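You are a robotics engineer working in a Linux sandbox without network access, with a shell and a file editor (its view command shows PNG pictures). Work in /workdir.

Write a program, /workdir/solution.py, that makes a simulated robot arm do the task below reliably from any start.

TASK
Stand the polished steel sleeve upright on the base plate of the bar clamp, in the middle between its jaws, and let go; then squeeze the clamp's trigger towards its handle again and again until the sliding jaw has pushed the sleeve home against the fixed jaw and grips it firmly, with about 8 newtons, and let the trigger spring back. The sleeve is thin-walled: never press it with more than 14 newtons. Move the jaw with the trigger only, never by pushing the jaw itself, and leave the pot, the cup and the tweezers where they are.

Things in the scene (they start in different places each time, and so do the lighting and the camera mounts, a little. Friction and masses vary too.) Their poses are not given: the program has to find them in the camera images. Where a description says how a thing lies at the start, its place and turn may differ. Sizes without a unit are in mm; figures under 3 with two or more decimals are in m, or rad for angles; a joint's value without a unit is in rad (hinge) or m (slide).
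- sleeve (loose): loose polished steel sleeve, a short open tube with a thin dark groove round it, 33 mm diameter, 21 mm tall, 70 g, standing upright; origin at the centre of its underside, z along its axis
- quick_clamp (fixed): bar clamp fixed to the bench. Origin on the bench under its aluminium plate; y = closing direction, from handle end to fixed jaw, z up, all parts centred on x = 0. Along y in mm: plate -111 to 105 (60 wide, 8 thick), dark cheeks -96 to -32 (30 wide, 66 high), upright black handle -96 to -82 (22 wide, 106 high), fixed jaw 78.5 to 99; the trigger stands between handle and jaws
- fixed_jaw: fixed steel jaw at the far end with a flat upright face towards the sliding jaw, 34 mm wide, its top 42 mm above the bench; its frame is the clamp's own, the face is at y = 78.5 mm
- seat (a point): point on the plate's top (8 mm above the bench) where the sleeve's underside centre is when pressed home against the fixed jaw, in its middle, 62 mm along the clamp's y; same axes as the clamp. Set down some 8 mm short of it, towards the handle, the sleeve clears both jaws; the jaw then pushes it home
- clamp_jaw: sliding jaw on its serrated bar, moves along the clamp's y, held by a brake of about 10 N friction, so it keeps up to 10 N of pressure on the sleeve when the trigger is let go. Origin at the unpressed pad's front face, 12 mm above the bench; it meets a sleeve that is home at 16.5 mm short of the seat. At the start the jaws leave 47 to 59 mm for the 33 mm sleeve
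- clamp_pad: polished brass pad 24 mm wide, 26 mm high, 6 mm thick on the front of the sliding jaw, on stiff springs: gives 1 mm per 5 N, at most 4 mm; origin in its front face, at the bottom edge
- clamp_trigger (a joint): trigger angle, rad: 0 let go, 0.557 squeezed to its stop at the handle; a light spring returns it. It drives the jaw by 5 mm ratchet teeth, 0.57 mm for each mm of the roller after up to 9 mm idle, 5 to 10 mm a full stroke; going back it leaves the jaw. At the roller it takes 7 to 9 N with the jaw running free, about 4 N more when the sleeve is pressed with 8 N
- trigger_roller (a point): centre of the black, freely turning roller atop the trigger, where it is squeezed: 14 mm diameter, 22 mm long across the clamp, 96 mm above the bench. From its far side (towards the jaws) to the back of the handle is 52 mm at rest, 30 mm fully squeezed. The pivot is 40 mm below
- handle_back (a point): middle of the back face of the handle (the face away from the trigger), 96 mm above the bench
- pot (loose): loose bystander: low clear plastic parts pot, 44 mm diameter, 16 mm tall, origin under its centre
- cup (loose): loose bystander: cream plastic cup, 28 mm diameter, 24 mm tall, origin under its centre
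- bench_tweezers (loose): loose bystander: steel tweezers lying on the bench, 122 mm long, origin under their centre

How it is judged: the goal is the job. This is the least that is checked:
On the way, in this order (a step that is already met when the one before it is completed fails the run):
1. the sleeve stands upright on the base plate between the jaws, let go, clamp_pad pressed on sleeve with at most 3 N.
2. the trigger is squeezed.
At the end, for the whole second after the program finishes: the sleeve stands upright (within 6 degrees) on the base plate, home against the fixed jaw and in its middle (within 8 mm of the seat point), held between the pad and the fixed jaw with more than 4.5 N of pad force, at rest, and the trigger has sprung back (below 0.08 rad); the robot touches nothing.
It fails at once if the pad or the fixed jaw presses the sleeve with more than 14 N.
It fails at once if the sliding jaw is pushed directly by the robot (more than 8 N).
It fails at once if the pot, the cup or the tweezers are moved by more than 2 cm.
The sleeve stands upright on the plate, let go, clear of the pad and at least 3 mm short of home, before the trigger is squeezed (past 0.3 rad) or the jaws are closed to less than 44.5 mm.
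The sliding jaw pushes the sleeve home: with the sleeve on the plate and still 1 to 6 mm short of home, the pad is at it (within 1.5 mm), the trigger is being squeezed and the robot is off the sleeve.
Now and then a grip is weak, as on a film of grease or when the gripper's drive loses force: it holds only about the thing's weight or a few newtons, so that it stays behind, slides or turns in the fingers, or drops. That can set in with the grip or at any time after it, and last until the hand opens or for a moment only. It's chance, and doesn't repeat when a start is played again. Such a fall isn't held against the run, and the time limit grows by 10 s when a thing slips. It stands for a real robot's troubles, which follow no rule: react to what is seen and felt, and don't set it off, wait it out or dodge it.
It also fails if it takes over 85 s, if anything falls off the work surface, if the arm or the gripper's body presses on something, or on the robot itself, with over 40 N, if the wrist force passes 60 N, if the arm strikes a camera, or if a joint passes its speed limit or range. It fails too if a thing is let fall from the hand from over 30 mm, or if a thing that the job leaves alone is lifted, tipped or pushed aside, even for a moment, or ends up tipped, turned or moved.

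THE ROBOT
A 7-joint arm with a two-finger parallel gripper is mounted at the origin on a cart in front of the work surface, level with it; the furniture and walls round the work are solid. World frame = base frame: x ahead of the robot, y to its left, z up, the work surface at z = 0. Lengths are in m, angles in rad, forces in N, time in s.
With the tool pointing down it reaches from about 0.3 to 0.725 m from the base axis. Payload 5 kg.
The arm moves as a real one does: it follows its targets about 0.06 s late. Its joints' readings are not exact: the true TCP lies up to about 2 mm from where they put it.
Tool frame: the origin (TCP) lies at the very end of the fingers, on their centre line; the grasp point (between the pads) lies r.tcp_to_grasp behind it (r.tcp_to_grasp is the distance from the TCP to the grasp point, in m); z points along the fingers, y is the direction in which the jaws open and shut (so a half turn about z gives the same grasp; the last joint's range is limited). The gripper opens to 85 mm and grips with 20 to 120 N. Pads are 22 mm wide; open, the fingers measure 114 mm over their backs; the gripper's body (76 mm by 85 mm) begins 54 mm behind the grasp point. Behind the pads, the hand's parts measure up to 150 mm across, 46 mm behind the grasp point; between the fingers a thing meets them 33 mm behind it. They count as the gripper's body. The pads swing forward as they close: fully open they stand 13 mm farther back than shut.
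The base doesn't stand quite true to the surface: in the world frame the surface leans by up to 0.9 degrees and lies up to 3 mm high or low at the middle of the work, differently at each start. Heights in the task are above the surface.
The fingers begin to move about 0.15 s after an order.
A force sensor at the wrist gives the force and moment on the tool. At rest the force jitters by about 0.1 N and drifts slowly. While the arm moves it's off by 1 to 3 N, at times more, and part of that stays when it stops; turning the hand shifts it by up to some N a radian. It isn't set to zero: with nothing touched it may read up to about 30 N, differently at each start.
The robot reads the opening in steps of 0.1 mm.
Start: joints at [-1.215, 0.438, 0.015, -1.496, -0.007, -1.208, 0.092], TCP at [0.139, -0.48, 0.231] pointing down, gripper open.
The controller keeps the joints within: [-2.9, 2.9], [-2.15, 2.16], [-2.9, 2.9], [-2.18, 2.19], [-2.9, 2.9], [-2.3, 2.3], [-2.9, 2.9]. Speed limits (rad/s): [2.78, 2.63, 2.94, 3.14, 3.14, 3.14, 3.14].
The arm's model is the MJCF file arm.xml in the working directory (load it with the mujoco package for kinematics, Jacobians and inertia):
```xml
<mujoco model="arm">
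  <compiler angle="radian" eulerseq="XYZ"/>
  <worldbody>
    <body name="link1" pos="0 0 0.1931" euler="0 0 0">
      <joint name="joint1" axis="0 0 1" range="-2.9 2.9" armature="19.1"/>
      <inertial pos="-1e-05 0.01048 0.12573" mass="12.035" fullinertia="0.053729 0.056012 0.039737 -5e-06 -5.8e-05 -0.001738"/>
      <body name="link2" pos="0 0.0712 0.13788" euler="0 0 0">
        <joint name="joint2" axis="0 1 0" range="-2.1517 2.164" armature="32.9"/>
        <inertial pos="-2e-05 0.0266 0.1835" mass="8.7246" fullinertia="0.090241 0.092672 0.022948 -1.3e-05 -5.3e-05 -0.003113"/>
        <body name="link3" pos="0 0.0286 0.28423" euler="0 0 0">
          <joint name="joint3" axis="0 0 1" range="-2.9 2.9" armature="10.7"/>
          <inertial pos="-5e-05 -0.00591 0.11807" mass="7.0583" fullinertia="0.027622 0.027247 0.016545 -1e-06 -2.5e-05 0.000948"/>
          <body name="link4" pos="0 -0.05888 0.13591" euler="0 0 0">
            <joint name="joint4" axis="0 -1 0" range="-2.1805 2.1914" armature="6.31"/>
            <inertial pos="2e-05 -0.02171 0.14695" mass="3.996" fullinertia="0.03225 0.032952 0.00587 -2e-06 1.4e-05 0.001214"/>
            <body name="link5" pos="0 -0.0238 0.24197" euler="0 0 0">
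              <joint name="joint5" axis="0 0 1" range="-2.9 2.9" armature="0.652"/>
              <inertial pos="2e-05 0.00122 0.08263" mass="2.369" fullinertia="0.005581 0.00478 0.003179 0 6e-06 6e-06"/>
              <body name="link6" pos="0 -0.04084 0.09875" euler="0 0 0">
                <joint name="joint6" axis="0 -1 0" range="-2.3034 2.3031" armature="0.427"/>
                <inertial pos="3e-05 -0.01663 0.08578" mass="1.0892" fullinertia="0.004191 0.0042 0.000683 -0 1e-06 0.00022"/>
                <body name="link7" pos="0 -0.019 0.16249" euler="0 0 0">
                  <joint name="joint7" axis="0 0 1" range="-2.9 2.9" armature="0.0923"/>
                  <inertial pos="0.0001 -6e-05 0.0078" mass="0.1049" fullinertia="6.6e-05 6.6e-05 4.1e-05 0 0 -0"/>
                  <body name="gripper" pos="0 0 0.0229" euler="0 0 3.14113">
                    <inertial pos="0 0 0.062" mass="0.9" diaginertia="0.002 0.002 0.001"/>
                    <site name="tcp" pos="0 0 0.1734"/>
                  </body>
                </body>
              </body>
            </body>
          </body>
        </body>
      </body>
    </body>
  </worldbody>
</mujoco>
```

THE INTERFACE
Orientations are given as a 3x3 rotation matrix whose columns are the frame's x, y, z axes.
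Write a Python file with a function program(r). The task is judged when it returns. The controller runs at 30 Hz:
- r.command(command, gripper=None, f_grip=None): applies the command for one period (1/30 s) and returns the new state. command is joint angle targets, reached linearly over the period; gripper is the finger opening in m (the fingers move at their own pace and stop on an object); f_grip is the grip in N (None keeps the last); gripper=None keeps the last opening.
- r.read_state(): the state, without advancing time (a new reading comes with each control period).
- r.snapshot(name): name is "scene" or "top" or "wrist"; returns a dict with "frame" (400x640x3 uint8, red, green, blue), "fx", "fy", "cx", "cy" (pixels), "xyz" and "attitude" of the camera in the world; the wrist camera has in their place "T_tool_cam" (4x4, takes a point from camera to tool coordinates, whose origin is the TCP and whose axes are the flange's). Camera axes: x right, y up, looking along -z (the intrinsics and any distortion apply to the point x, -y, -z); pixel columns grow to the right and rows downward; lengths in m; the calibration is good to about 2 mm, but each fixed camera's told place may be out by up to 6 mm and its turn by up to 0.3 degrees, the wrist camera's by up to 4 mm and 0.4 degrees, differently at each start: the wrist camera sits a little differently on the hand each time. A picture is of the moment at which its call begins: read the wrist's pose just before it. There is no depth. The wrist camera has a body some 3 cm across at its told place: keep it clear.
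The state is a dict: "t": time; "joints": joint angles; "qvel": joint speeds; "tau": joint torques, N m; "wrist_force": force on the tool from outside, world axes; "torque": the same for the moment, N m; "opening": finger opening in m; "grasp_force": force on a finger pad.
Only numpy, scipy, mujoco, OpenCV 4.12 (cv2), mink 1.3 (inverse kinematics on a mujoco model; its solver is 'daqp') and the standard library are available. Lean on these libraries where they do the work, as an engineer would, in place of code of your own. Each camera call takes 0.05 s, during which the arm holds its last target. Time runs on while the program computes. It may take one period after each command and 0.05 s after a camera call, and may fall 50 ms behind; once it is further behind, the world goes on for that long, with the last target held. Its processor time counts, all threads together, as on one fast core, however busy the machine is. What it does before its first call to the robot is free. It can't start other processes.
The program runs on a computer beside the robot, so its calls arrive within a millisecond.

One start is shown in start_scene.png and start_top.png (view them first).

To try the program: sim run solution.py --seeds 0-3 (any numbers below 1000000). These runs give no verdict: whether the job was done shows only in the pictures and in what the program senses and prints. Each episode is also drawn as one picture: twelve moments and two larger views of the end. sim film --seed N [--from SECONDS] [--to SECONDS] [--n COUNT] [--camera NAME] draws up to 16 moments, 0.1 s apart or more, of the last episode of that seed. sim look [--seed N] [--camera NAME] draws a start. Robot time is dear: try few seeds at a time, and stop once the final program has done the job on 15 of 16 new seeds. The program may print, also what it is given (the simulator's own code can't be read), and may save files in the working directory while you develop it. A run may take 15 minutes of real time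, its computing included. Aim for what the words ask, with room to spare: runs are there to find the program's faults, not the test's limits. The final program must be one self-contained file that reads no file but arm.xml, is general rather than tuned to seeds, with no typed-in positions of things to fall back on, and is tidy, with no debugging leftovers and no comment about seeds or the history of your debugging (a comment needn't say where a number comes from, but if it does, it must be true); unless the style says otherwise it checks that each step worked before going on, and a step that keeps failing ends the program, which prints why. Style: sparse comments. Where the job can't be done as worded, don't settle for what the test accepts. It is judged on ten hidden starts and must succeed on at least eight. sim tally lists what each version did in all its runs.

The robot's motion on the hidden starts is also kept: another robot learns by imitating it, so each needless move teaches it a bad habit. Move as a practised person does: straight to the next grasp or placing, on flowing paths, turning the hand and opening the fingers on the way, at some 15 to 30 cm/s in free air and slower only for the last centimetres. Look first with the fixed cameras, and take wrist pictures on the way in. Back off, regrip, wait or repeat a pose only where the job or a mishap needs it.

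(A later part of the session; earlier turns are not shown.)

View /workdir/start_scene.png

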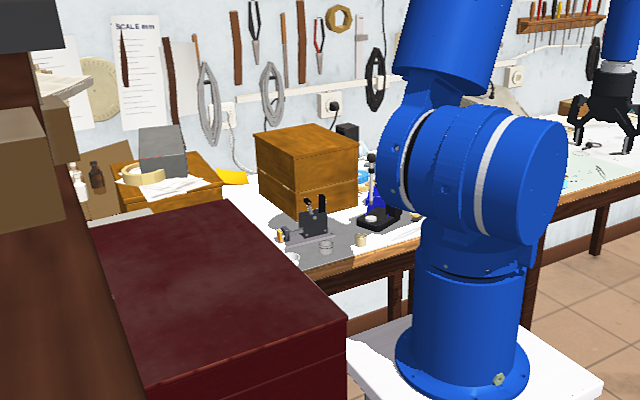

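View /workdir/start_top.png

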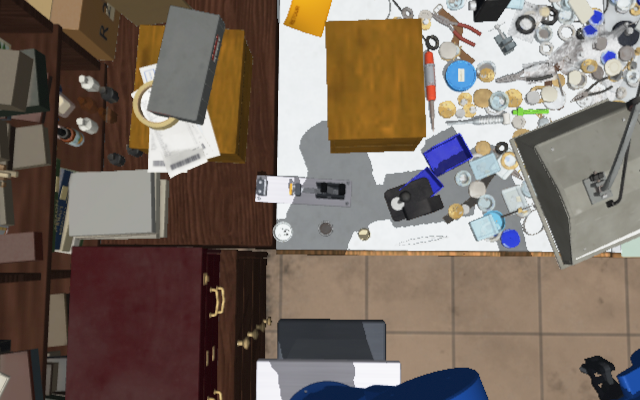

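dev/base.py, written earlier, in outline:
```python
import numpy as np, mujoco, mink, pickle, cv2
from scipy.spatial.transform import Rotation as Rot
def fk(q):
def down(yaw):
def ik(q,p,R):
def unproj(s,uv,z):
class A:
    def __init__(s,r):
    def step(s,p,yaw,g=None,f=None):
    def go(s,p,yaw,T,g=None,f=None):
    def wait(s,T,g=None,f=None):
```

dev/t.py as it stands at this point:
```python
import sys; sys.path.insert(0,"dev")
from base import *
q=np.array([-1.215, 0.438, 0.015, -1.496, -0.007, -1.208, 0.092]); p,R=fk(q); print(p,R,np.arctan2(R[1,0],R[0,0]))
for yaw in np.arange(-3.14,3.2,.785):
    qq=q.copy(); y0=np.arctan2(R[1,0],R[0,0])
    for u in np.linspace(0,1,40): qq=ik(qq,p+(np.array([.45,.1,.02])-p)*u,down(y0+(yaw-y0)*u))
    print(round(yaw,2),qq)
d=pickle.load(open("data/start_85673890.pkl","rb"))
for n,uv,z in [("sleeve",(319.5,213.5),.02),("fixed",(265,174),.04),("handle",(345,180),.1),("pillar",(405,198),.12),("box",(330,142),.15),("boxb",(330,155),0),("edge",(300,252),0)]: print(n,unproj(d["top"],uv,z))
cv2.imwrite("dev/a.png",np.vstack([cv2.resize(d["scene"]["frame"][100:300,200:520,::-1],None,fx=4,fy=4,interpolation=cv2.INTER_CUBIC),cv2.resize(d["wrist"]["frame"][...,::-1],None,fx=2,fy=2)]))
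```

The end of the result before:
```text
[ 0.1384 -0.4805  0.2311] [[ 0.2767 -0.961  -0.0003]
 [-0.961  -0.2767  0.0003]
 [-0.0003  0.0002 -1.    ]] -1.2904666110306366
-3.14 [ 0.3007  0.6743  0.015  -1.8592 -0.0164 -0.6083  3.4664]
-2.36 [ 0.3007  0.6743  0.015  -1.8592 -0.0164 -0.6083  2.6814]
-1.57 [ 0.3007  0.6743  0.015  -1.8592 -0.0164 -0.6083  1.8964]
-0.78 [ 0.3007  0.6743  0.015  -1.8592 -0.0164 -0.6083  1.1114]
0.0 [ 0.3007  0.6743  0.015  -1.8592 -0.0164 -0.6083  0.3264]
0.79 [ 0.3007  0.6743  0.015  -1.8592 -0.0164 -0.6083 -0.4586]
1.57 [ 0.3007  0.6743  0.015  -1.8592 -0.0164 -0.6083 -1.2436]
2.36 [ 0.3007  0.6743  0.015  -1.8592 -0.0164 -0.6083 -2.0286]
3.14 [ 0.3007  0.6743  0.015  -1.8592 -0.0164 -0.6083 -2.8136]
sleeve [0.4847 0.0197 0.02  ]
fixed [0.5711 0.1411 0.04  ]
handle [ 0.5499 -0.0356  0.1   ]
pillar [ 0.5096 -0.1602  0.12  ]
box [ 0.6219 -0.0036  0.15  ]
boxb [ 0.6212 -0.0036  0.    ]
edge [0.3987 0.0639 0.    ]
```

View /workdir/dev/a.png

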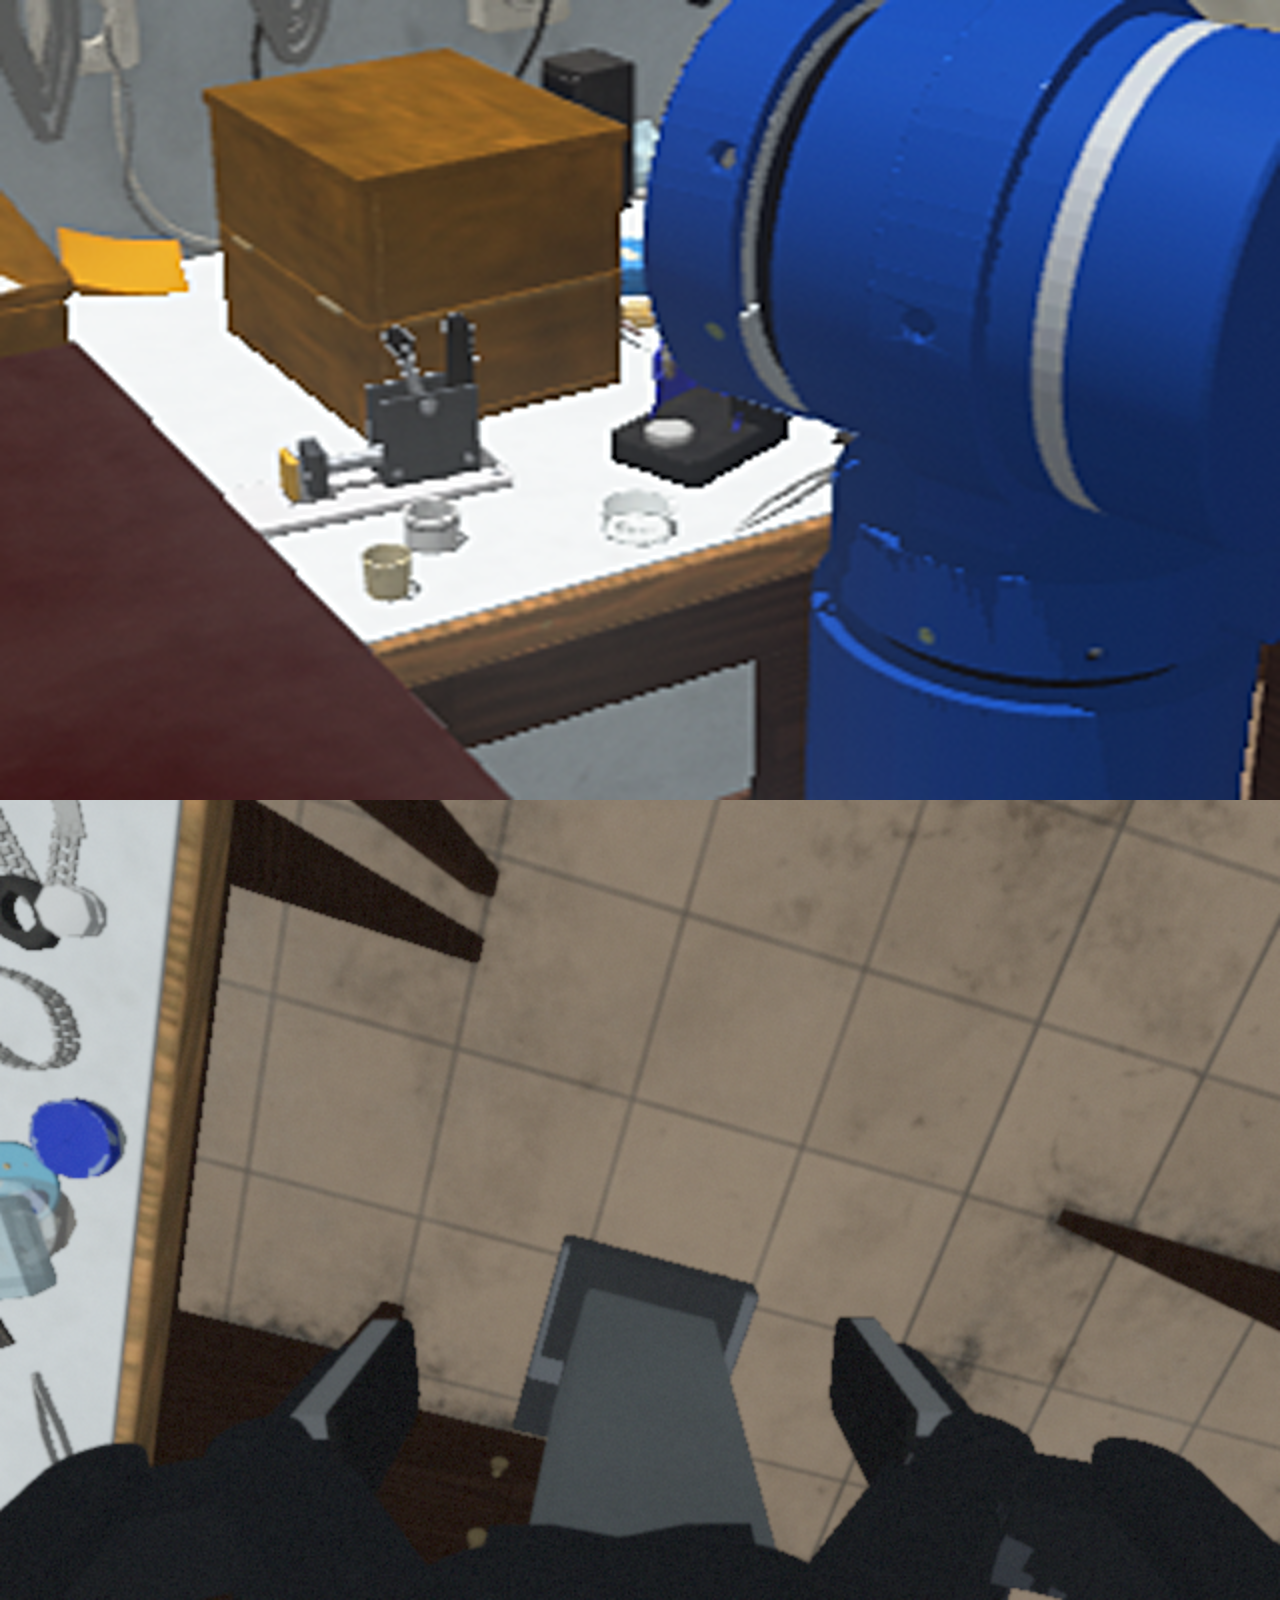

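```bash
cd /workdir; cat > dev/hover.py <<'E'
exec(open("dev/base.py").read())
def program(r):
    a=A(r); top=r.snapshot("top"); S=[]
    a.go([.49,.03,.2],-1.7,2.5,.055); a.wait(.3); S.append(a.shot())
    a.go([.49,.04,.13],-1.7,1); a.wait(.3); S.append(a.shot())
    a.go([.4847,.035,.07],-1.57,1); a.wait(.3); S.append(a.shot())
    a.go([.4847,.035,.13],-1.57,1)
    a.go([.565,.10,.13],-1.7,1); a.wait(.3); S.append(a.shot())
    a.go([.565,.10,.07],-1.7,1); a.wait(.3); S.append(a.shot())
    a.go([.565,.10,.14],-1.7,1)
    a.go([.55,-.02,.14],-.1,1.5); a.wait(.3); S.append(a.shot())
    pickle.dump((top,S,a.log),open("data/hover0.pkl","wb"))
    im=[cv2.resize(s["frame"][...,::-1],None,fx=1.5,fy=1.5,interpolation=cv2.INTER_CUBIC) for s in S]
    cv2.imwrite("dev/a.png",np.vstack([np.hstack(im[i:i+2]) for i in (0,2,4)]))
E
sim run dev/hover.py --seeds 0
```

View /workdir/dev/a.png

```text
seed 0: ran (13.45 s)
  peaks (forces smoothed over 0.04 s; joint_speed as a share of its limit): {'wrist_N': 1.03, 'joint_speed': 0.71}
seed 0 drawn, picture: /workdir/pics/film_3_0.png
1 run
```

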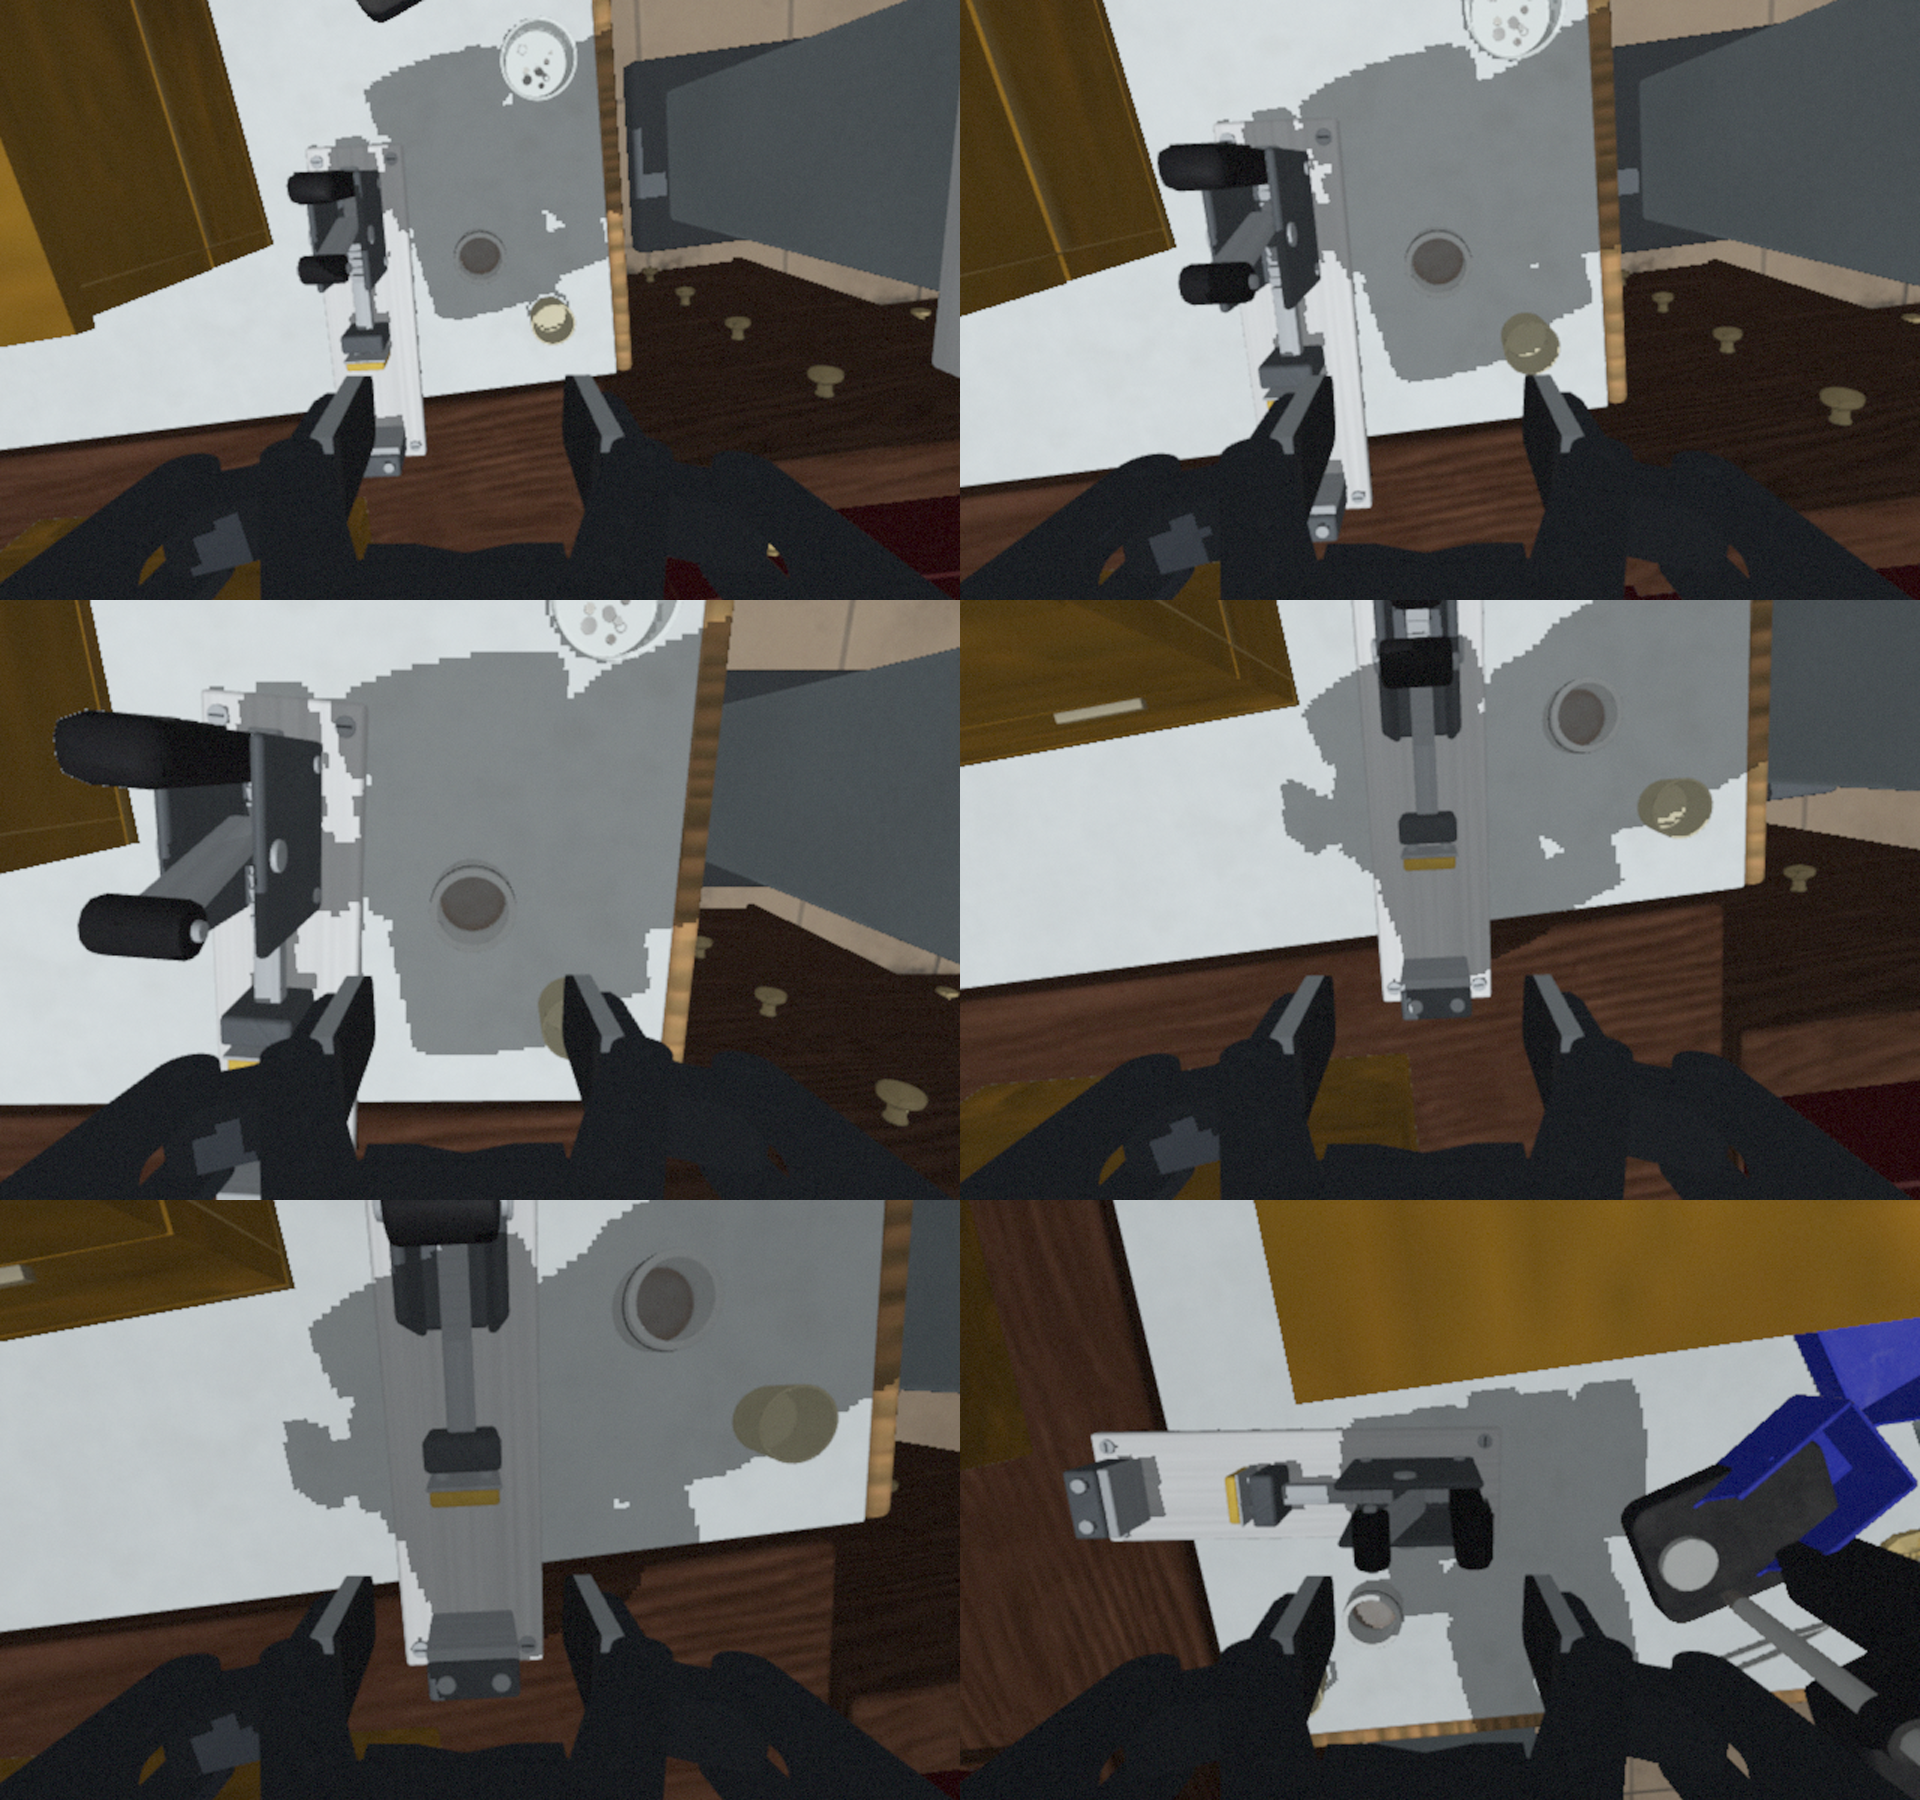

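```bash
cd /workdir; cat > dev/t.py <<'E'
import sys; sys.path.insert(0,"dev")
from base import *
d=pickle.load(open("data/start_85673890.pkl","rb"))
cv2.imwrite("dev/a.png",np.vstack([cv2.resize(d[n]["frame"][...,::-1],None,fx=2,fy=2,interpolation=cv2.INTER_CUBIC) for n in ("top","scene")]))
E
python dev/t.py
```

View /workdir/dev/a.png

View /workdir/pics/film_3_0.png

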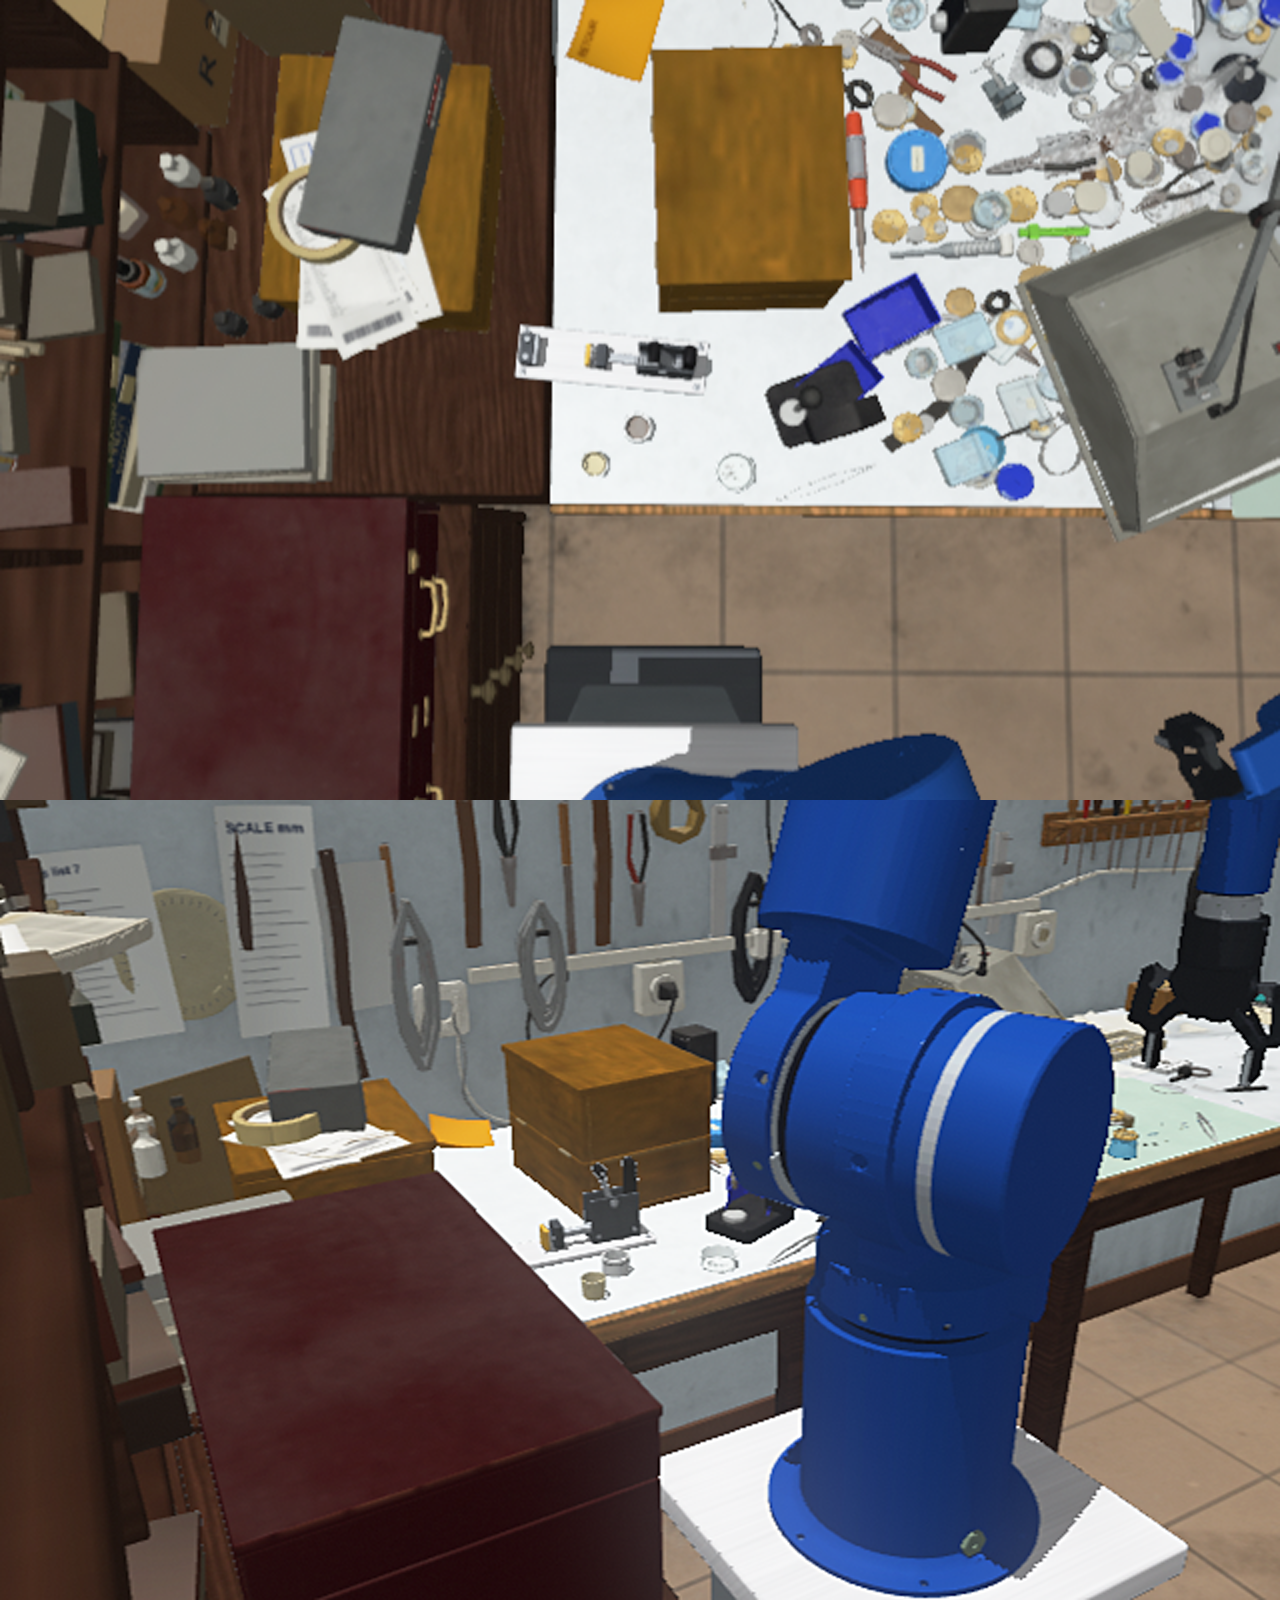

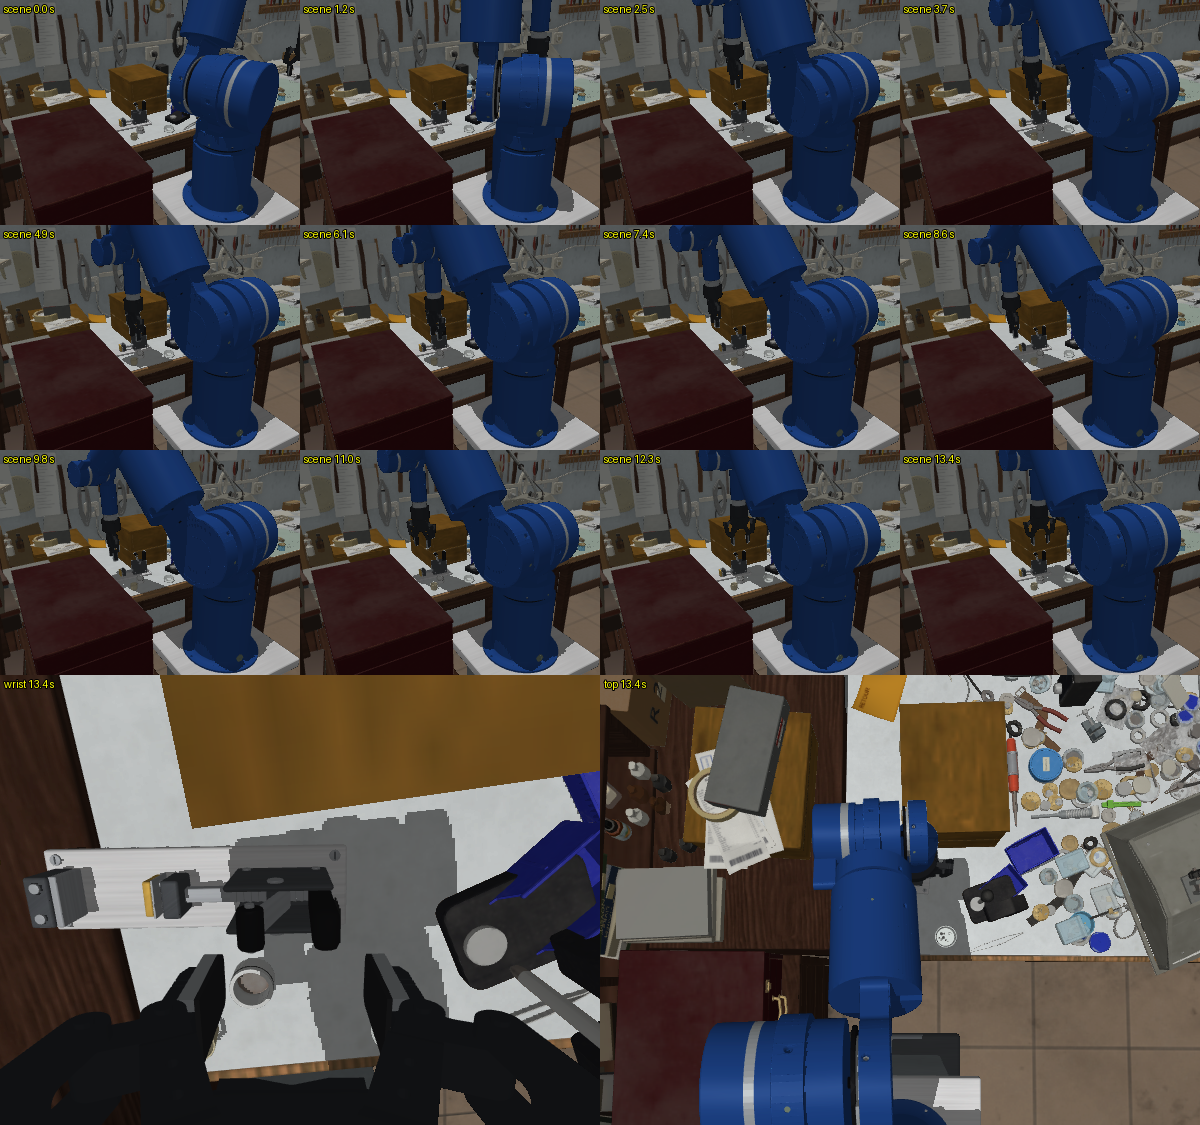

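```bash
cd /workdir; cat >> dev/base.py <<'E'
def tri(obs):
    A=np.zeros((3,3));b=np.zeros(3);L=[]
    for s,uv in obs:
        d=s["attitude"]@np.array([(uv[0]-s["cx"])/s["fx"],-(uv[1]-s["cy"])/s["fy"],-1]); d/=np.linalg.norm(d)
        P=np.eye(3)-np.outer(d,d); A+=P; b+=P@s["xyz"]; L.append((P,s["xyz"]))
    x=np.linalg.solve(A,b); return x,[round(1000*np.linalg.norm(P@(x-o)),1) for P,o in L]
E
cat > dev/t.py <<'E'
import sys; sys.path.insert(0,"dev")
from base import *
d=pickle.load(open("data/start_85673890.pkl","rb"))
print(tri([(d["top"],(203.5,249)),(d["scene"],(217.5,187))]))
print(tri([(d["top"],(329,141)),(d["scene"],(290,144))]))
e=pickle.load(open("data/start_85629556.pkl","rb"))
top,S,log=pickle.load(open("data/hover0.pkl","rb"))
def z(s,x,y,w,h,k): return cv2.resize(s["frame"][y:y+h,x:x+w,::-1],None,fx=k,fy=k,interpolation=cv2.INTER_CUBIC)
g=lambda a:(255*(a/255.)**.7).astype(np.uint8)
cv2.imwrite("dev/a.png",g(np.vstack([np.hstack([z(S[4],240,140,150,200,5),z(S[4],390,0,200,200,5)]),z(S[5],50,130,350,140,5)])))
cv2.imwrite("dev/b.png",np.hstack([z(e["top"],350,140,100,100,6),z(e["scene"],330,130,100,100,6)]))
E
python dev/t.py
```

View /workdir/dev/a.png

View /workdir/dev/b.png

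```text
(array([0.4001, 0.2395, 0.2017]), [np.float64(2.0), np.float64(2.0)])
(array([ 0.6155, -0.0065,  0.1804]), [np.float64(5.5), np.float64(5.5)])
```

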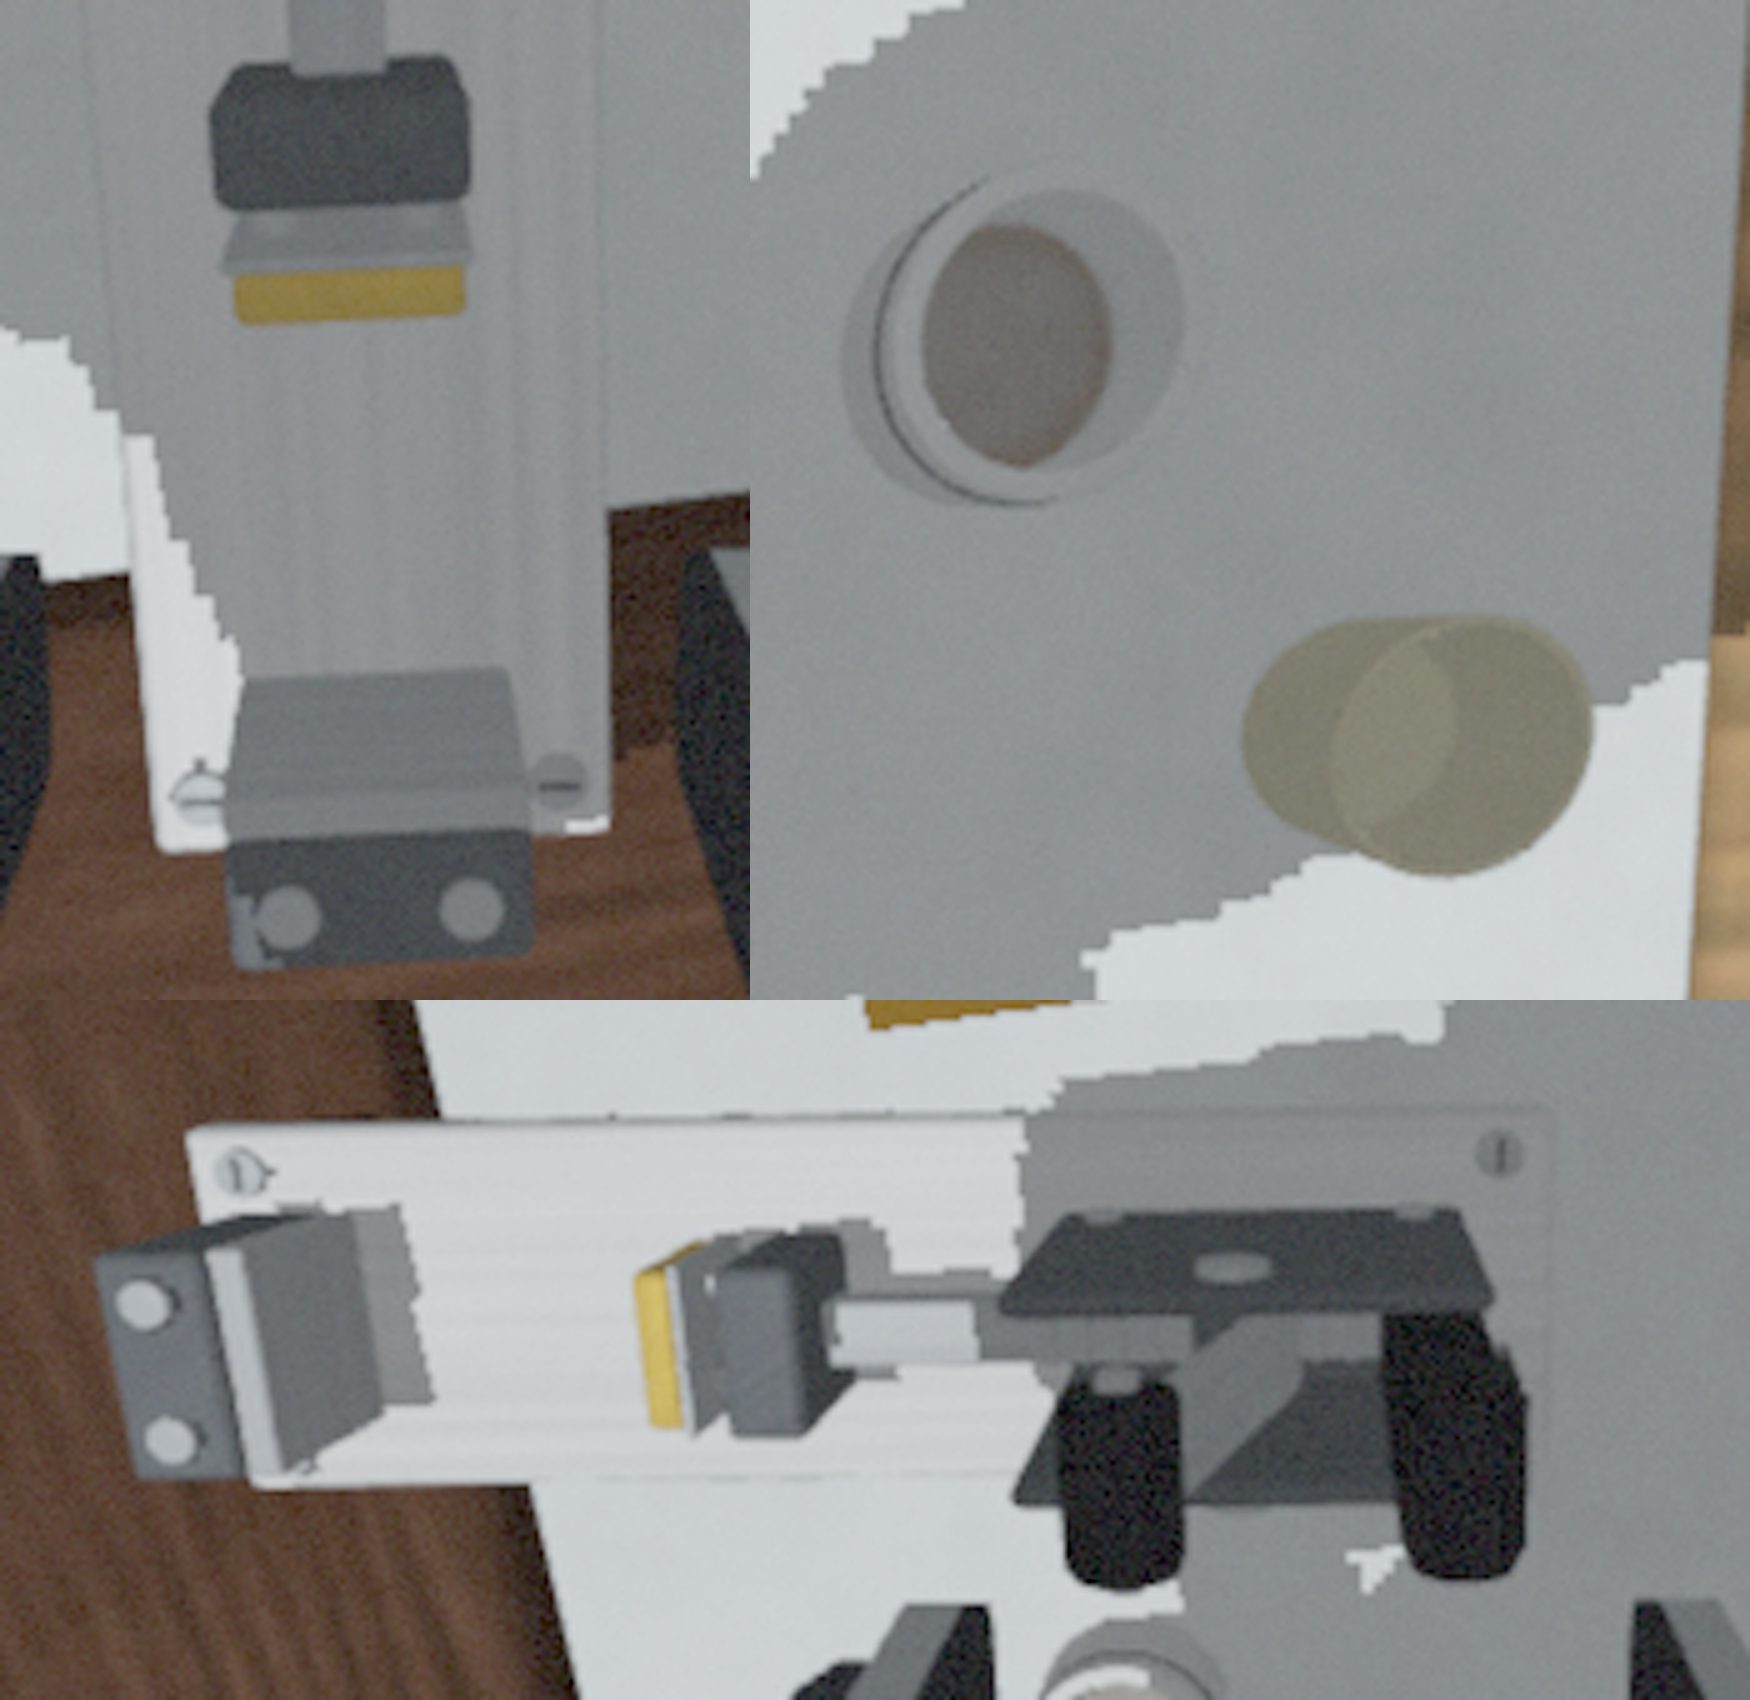

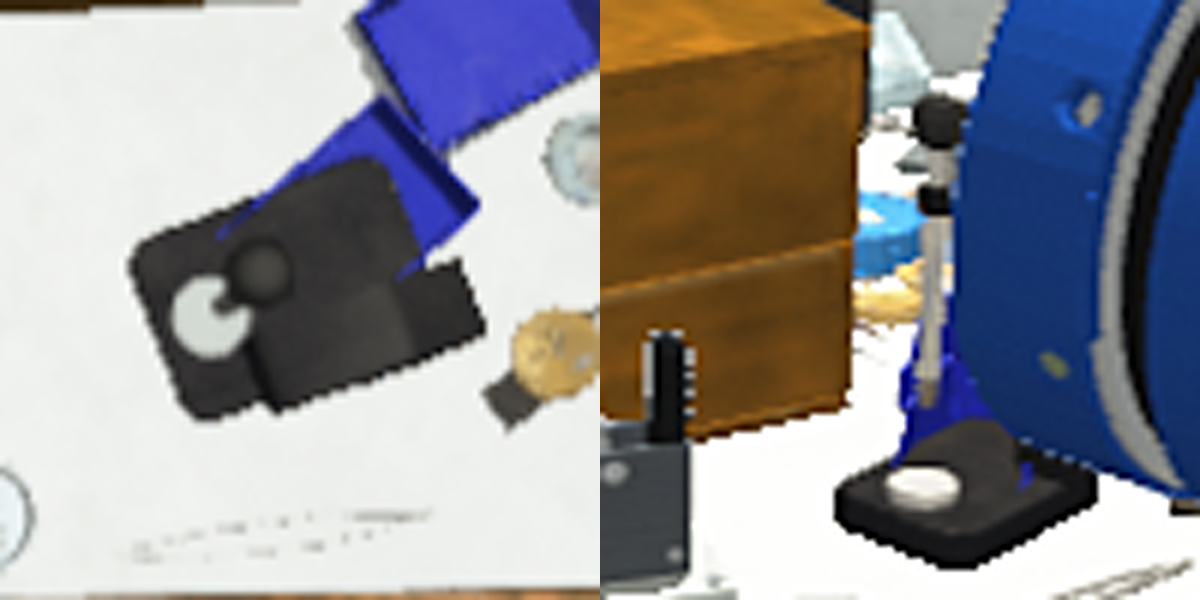

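```bash
cd /workdir; cat > dev/t.py <<'E'
import sys; sys.path.insert(0,"dev")
from base import *
from scipy.optimize import least_squares
e=pickle.load(open("data/start_85629556.pkl","rb"))
print("knob",tri([(e["top"],(393,185)),(e["scene"],(386,150))]))
top,S,log=pickle.load(open("data/hover0.pkl","rb"))
print("box",tri([(S[0],(62/1.0,218)),(S[5],((1297-960)/1.5,(1402-1200)/1.5))]))
def proj(s,P):
    c=(P-s["xyz"])@s["attitude"]; return np.stack([s["cx"]+s["fx"]*c[...,0]/-c[...,2],s["cy"]+s["fy"]*c[...,1]/c[...,2]],-1)
a=lambda x,y:(240+(x+.5)/5-.5,140+(y+.5)/5-.5)
b=lambda x,y:(50+(x+.5)/5-.5,130+(y-1000+.5)/5-.5)
def W(p,X): return Rot.from_euler("z",p[3]).apply(np.array(X)/1000)+p[:3]
k4=[((30,105,8),a(160,853)),((-30,105,8),a(610,830)),((17,78.5,8),a(243,678)),((-17,78.5,8),a(512,667)),((17,78.5,42),a(224,805)),((-17,78.5,42),a(530,790)),
 ((15,-32,66),((1396-960)/1.5,(1316-1200)/1.5)),((-15,-32,66),((1509-960)/1.5,(1312-1200)/1.5))]
k4=k4[:6]
k5=[((30,105,8),b(190,1130)),((-30,105,8),b(253,1488)),((30,-111,8),b(1552,1105)),((15,-32,66),b(1000,1315)),((15,-96,66),b(1495,1305)),((-15,-32,66),b(1013,1503)),((17,78.5,42),b(241,1248)),((-17,78.5,42),b(283,1470))]
C=[]
for s,k in ((S[4],k4),(S[5],k5)):
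    r=least_squares(lambda p:np.concatenate([proj(s,W(p,X))-uv for X,uv in k]),[.56,.05,0,-.1]); print(r.x,r.fun)
    R=Rot.from_euler("z",r.x[3]).as_matrix(); c=dict(s); c["xyz"]=R.T@(s["xyz"]-r.x[:3]); c["attitude"]=R.T@s["attitude"]; C.append(c)
for n,u,v in [("blk back +",a(232,970),b(96,1257)),("blk back -",a(535,953),b(137,1480)),("blk front +",a(225,842),b(207,1250)),("blk front-",a(531,827),b(245,1476)),
 ("bolt+",a(288,917),b(143,1305)),("bolt-",a(471,910),b(170,1440)),("pad f+",a(236,325),b(634,1275)),("pad f-",a(466,313),b(652,1428)),("pad b+",a(234,276),b(664,1272)),
 ("back+",a(222,274),b(668,1266)),("jaw f+",a(215,211),b(720,1270)),("jaw f-",a(470,200),b(735,1438)),("jaw b+",a(210,105),b(792,1268))]:
    x,res=tri([(C[0],u),(C[1],v)]); print(n,x*1000,res)
c=lambda x,y:(390+(x-750+.5)/5-.5,(y+.5)/5-.5)
print(unproj(S[4],c(1060,188),.021),unproj(S[4],c(1185,320),.021),unproj(S[4],c(922,345),.021),unproj(S[4],c(1112,340),.0))
f=S[4]["frame"].astype(float)
for n,(x,y) in dict(floor=c(1020,340),wall=c(1150,300),rim=c(905,350),bench=c(1400,300),cup=c(1520,760),plate=a(400,500),pad=a(350,295),wood=a(650,900)).items():
    x,y=int(x),int(y); p=f[y-1:y+2,x-1:x+2].reshape(-1,3); print(n,p.mean(0),p.std(0))
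E
python dev/t.py
```

```text
knob (array([ 0.497 , -0.1446,  0.1802]), [np.float64(0.7), np.float64(0.7)])
box (array([ 0.6111, -0.0001,  0.1806]), [np.float64(0.3), np.float64(0.3)])
[ 0.5622  0.0587 -0.0015 -0.0809] [ 0.8882 -0.1231 -0.1298  0.5995  0.8087 -1.716  -1.0227 -1.8378 -0.0565  1.1527 -0.3861  1.4857]
[ 0.5584  0.0539  0.0019 -0.0922] [ 0.5695 -0.7035  0.8882 -0.5742  1.2671  2.6526 -1.1938 -3.5212 -0.0694 -2.1188 -1.1608  3.0213  0.3083  0.2824 -0.0671  1.5214]
blk back + [16.9504 95.9882 46.408 ] [np.float64(0.1), np.float64(0.1)]
blk back - [-17.2839  99.4671  41.6184] [np.float64(0.5), np.float64(0.5)]
blk front + [17.1114 82.4548 42.8067] [np.float64(0.4), np.float64(0.4)]
blk front- [-17.2656  84.1895  40.3056] [np.float64(0.8), np.float64(0.8)]
bolt+ [10.2678 89.6719 47.0716] [np.float64(0.6), np.float64(0.6)]
bolt- [-10.0275  90.9221  45.2728] [np.float64(0.5), np.float64(0.5)]
pad f+ [12.2225 23.7619 39.8549] [np.float64(0.9), np.float64(0.9)]
pad f- [-11.7789  24.699   36.8911] [np.float64(1.2), np.float64(1.2)]
pad b+ [12.3487 19.0302 39.6012] [np.float64(1.4), np.float64(1.4)]
back+ [13.413  18.4218 40.0477] [np.float64(1.2), np.float64(1.2)]
jaw f+ [13.2728 10.9779 41.5867] [np.float64(0.7), np.float64(0.7)]
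jaw f- [-12.5438  11.7578  39.6161] [np.float64(1.0), np.float64(1.0)]
jaw b+ [13.2251  0.5243 41.288 ] [np.float64(1.1), np.float64(1.1)]
[0.4816 0.0087 0.021 ] [0.4691 0.023  0.021 ] [0.4962 0.0219 0.021 ] [0.4681 0.0228 0.    ]
floor [74.5556 73.1111 71.4444] [1.3426 1.7916 1.5713]
wall [ 97.     101.8889 102.    ] [2.357  2.0787 1.7638]
rim [114.5556 118.3333 119.3333] [1.5713 1.7638 1.8257]
bench [109.4444 114.3333 115.7778] [1.1653 1.2472 1.3147]
cup [96.2222 93.4444 78.    ] [0.9162 0.6849 1.4142]
plate [113.1111 116.2222 117.6667] [1.3699 1.4741 1.2472]
pad [110.7778  92.1111  42.1111] [2.3465 2.2825 4.1216]
wood [52.1111 33.4444 24.7778] [2.9229 3.7152 2.78  ]
```

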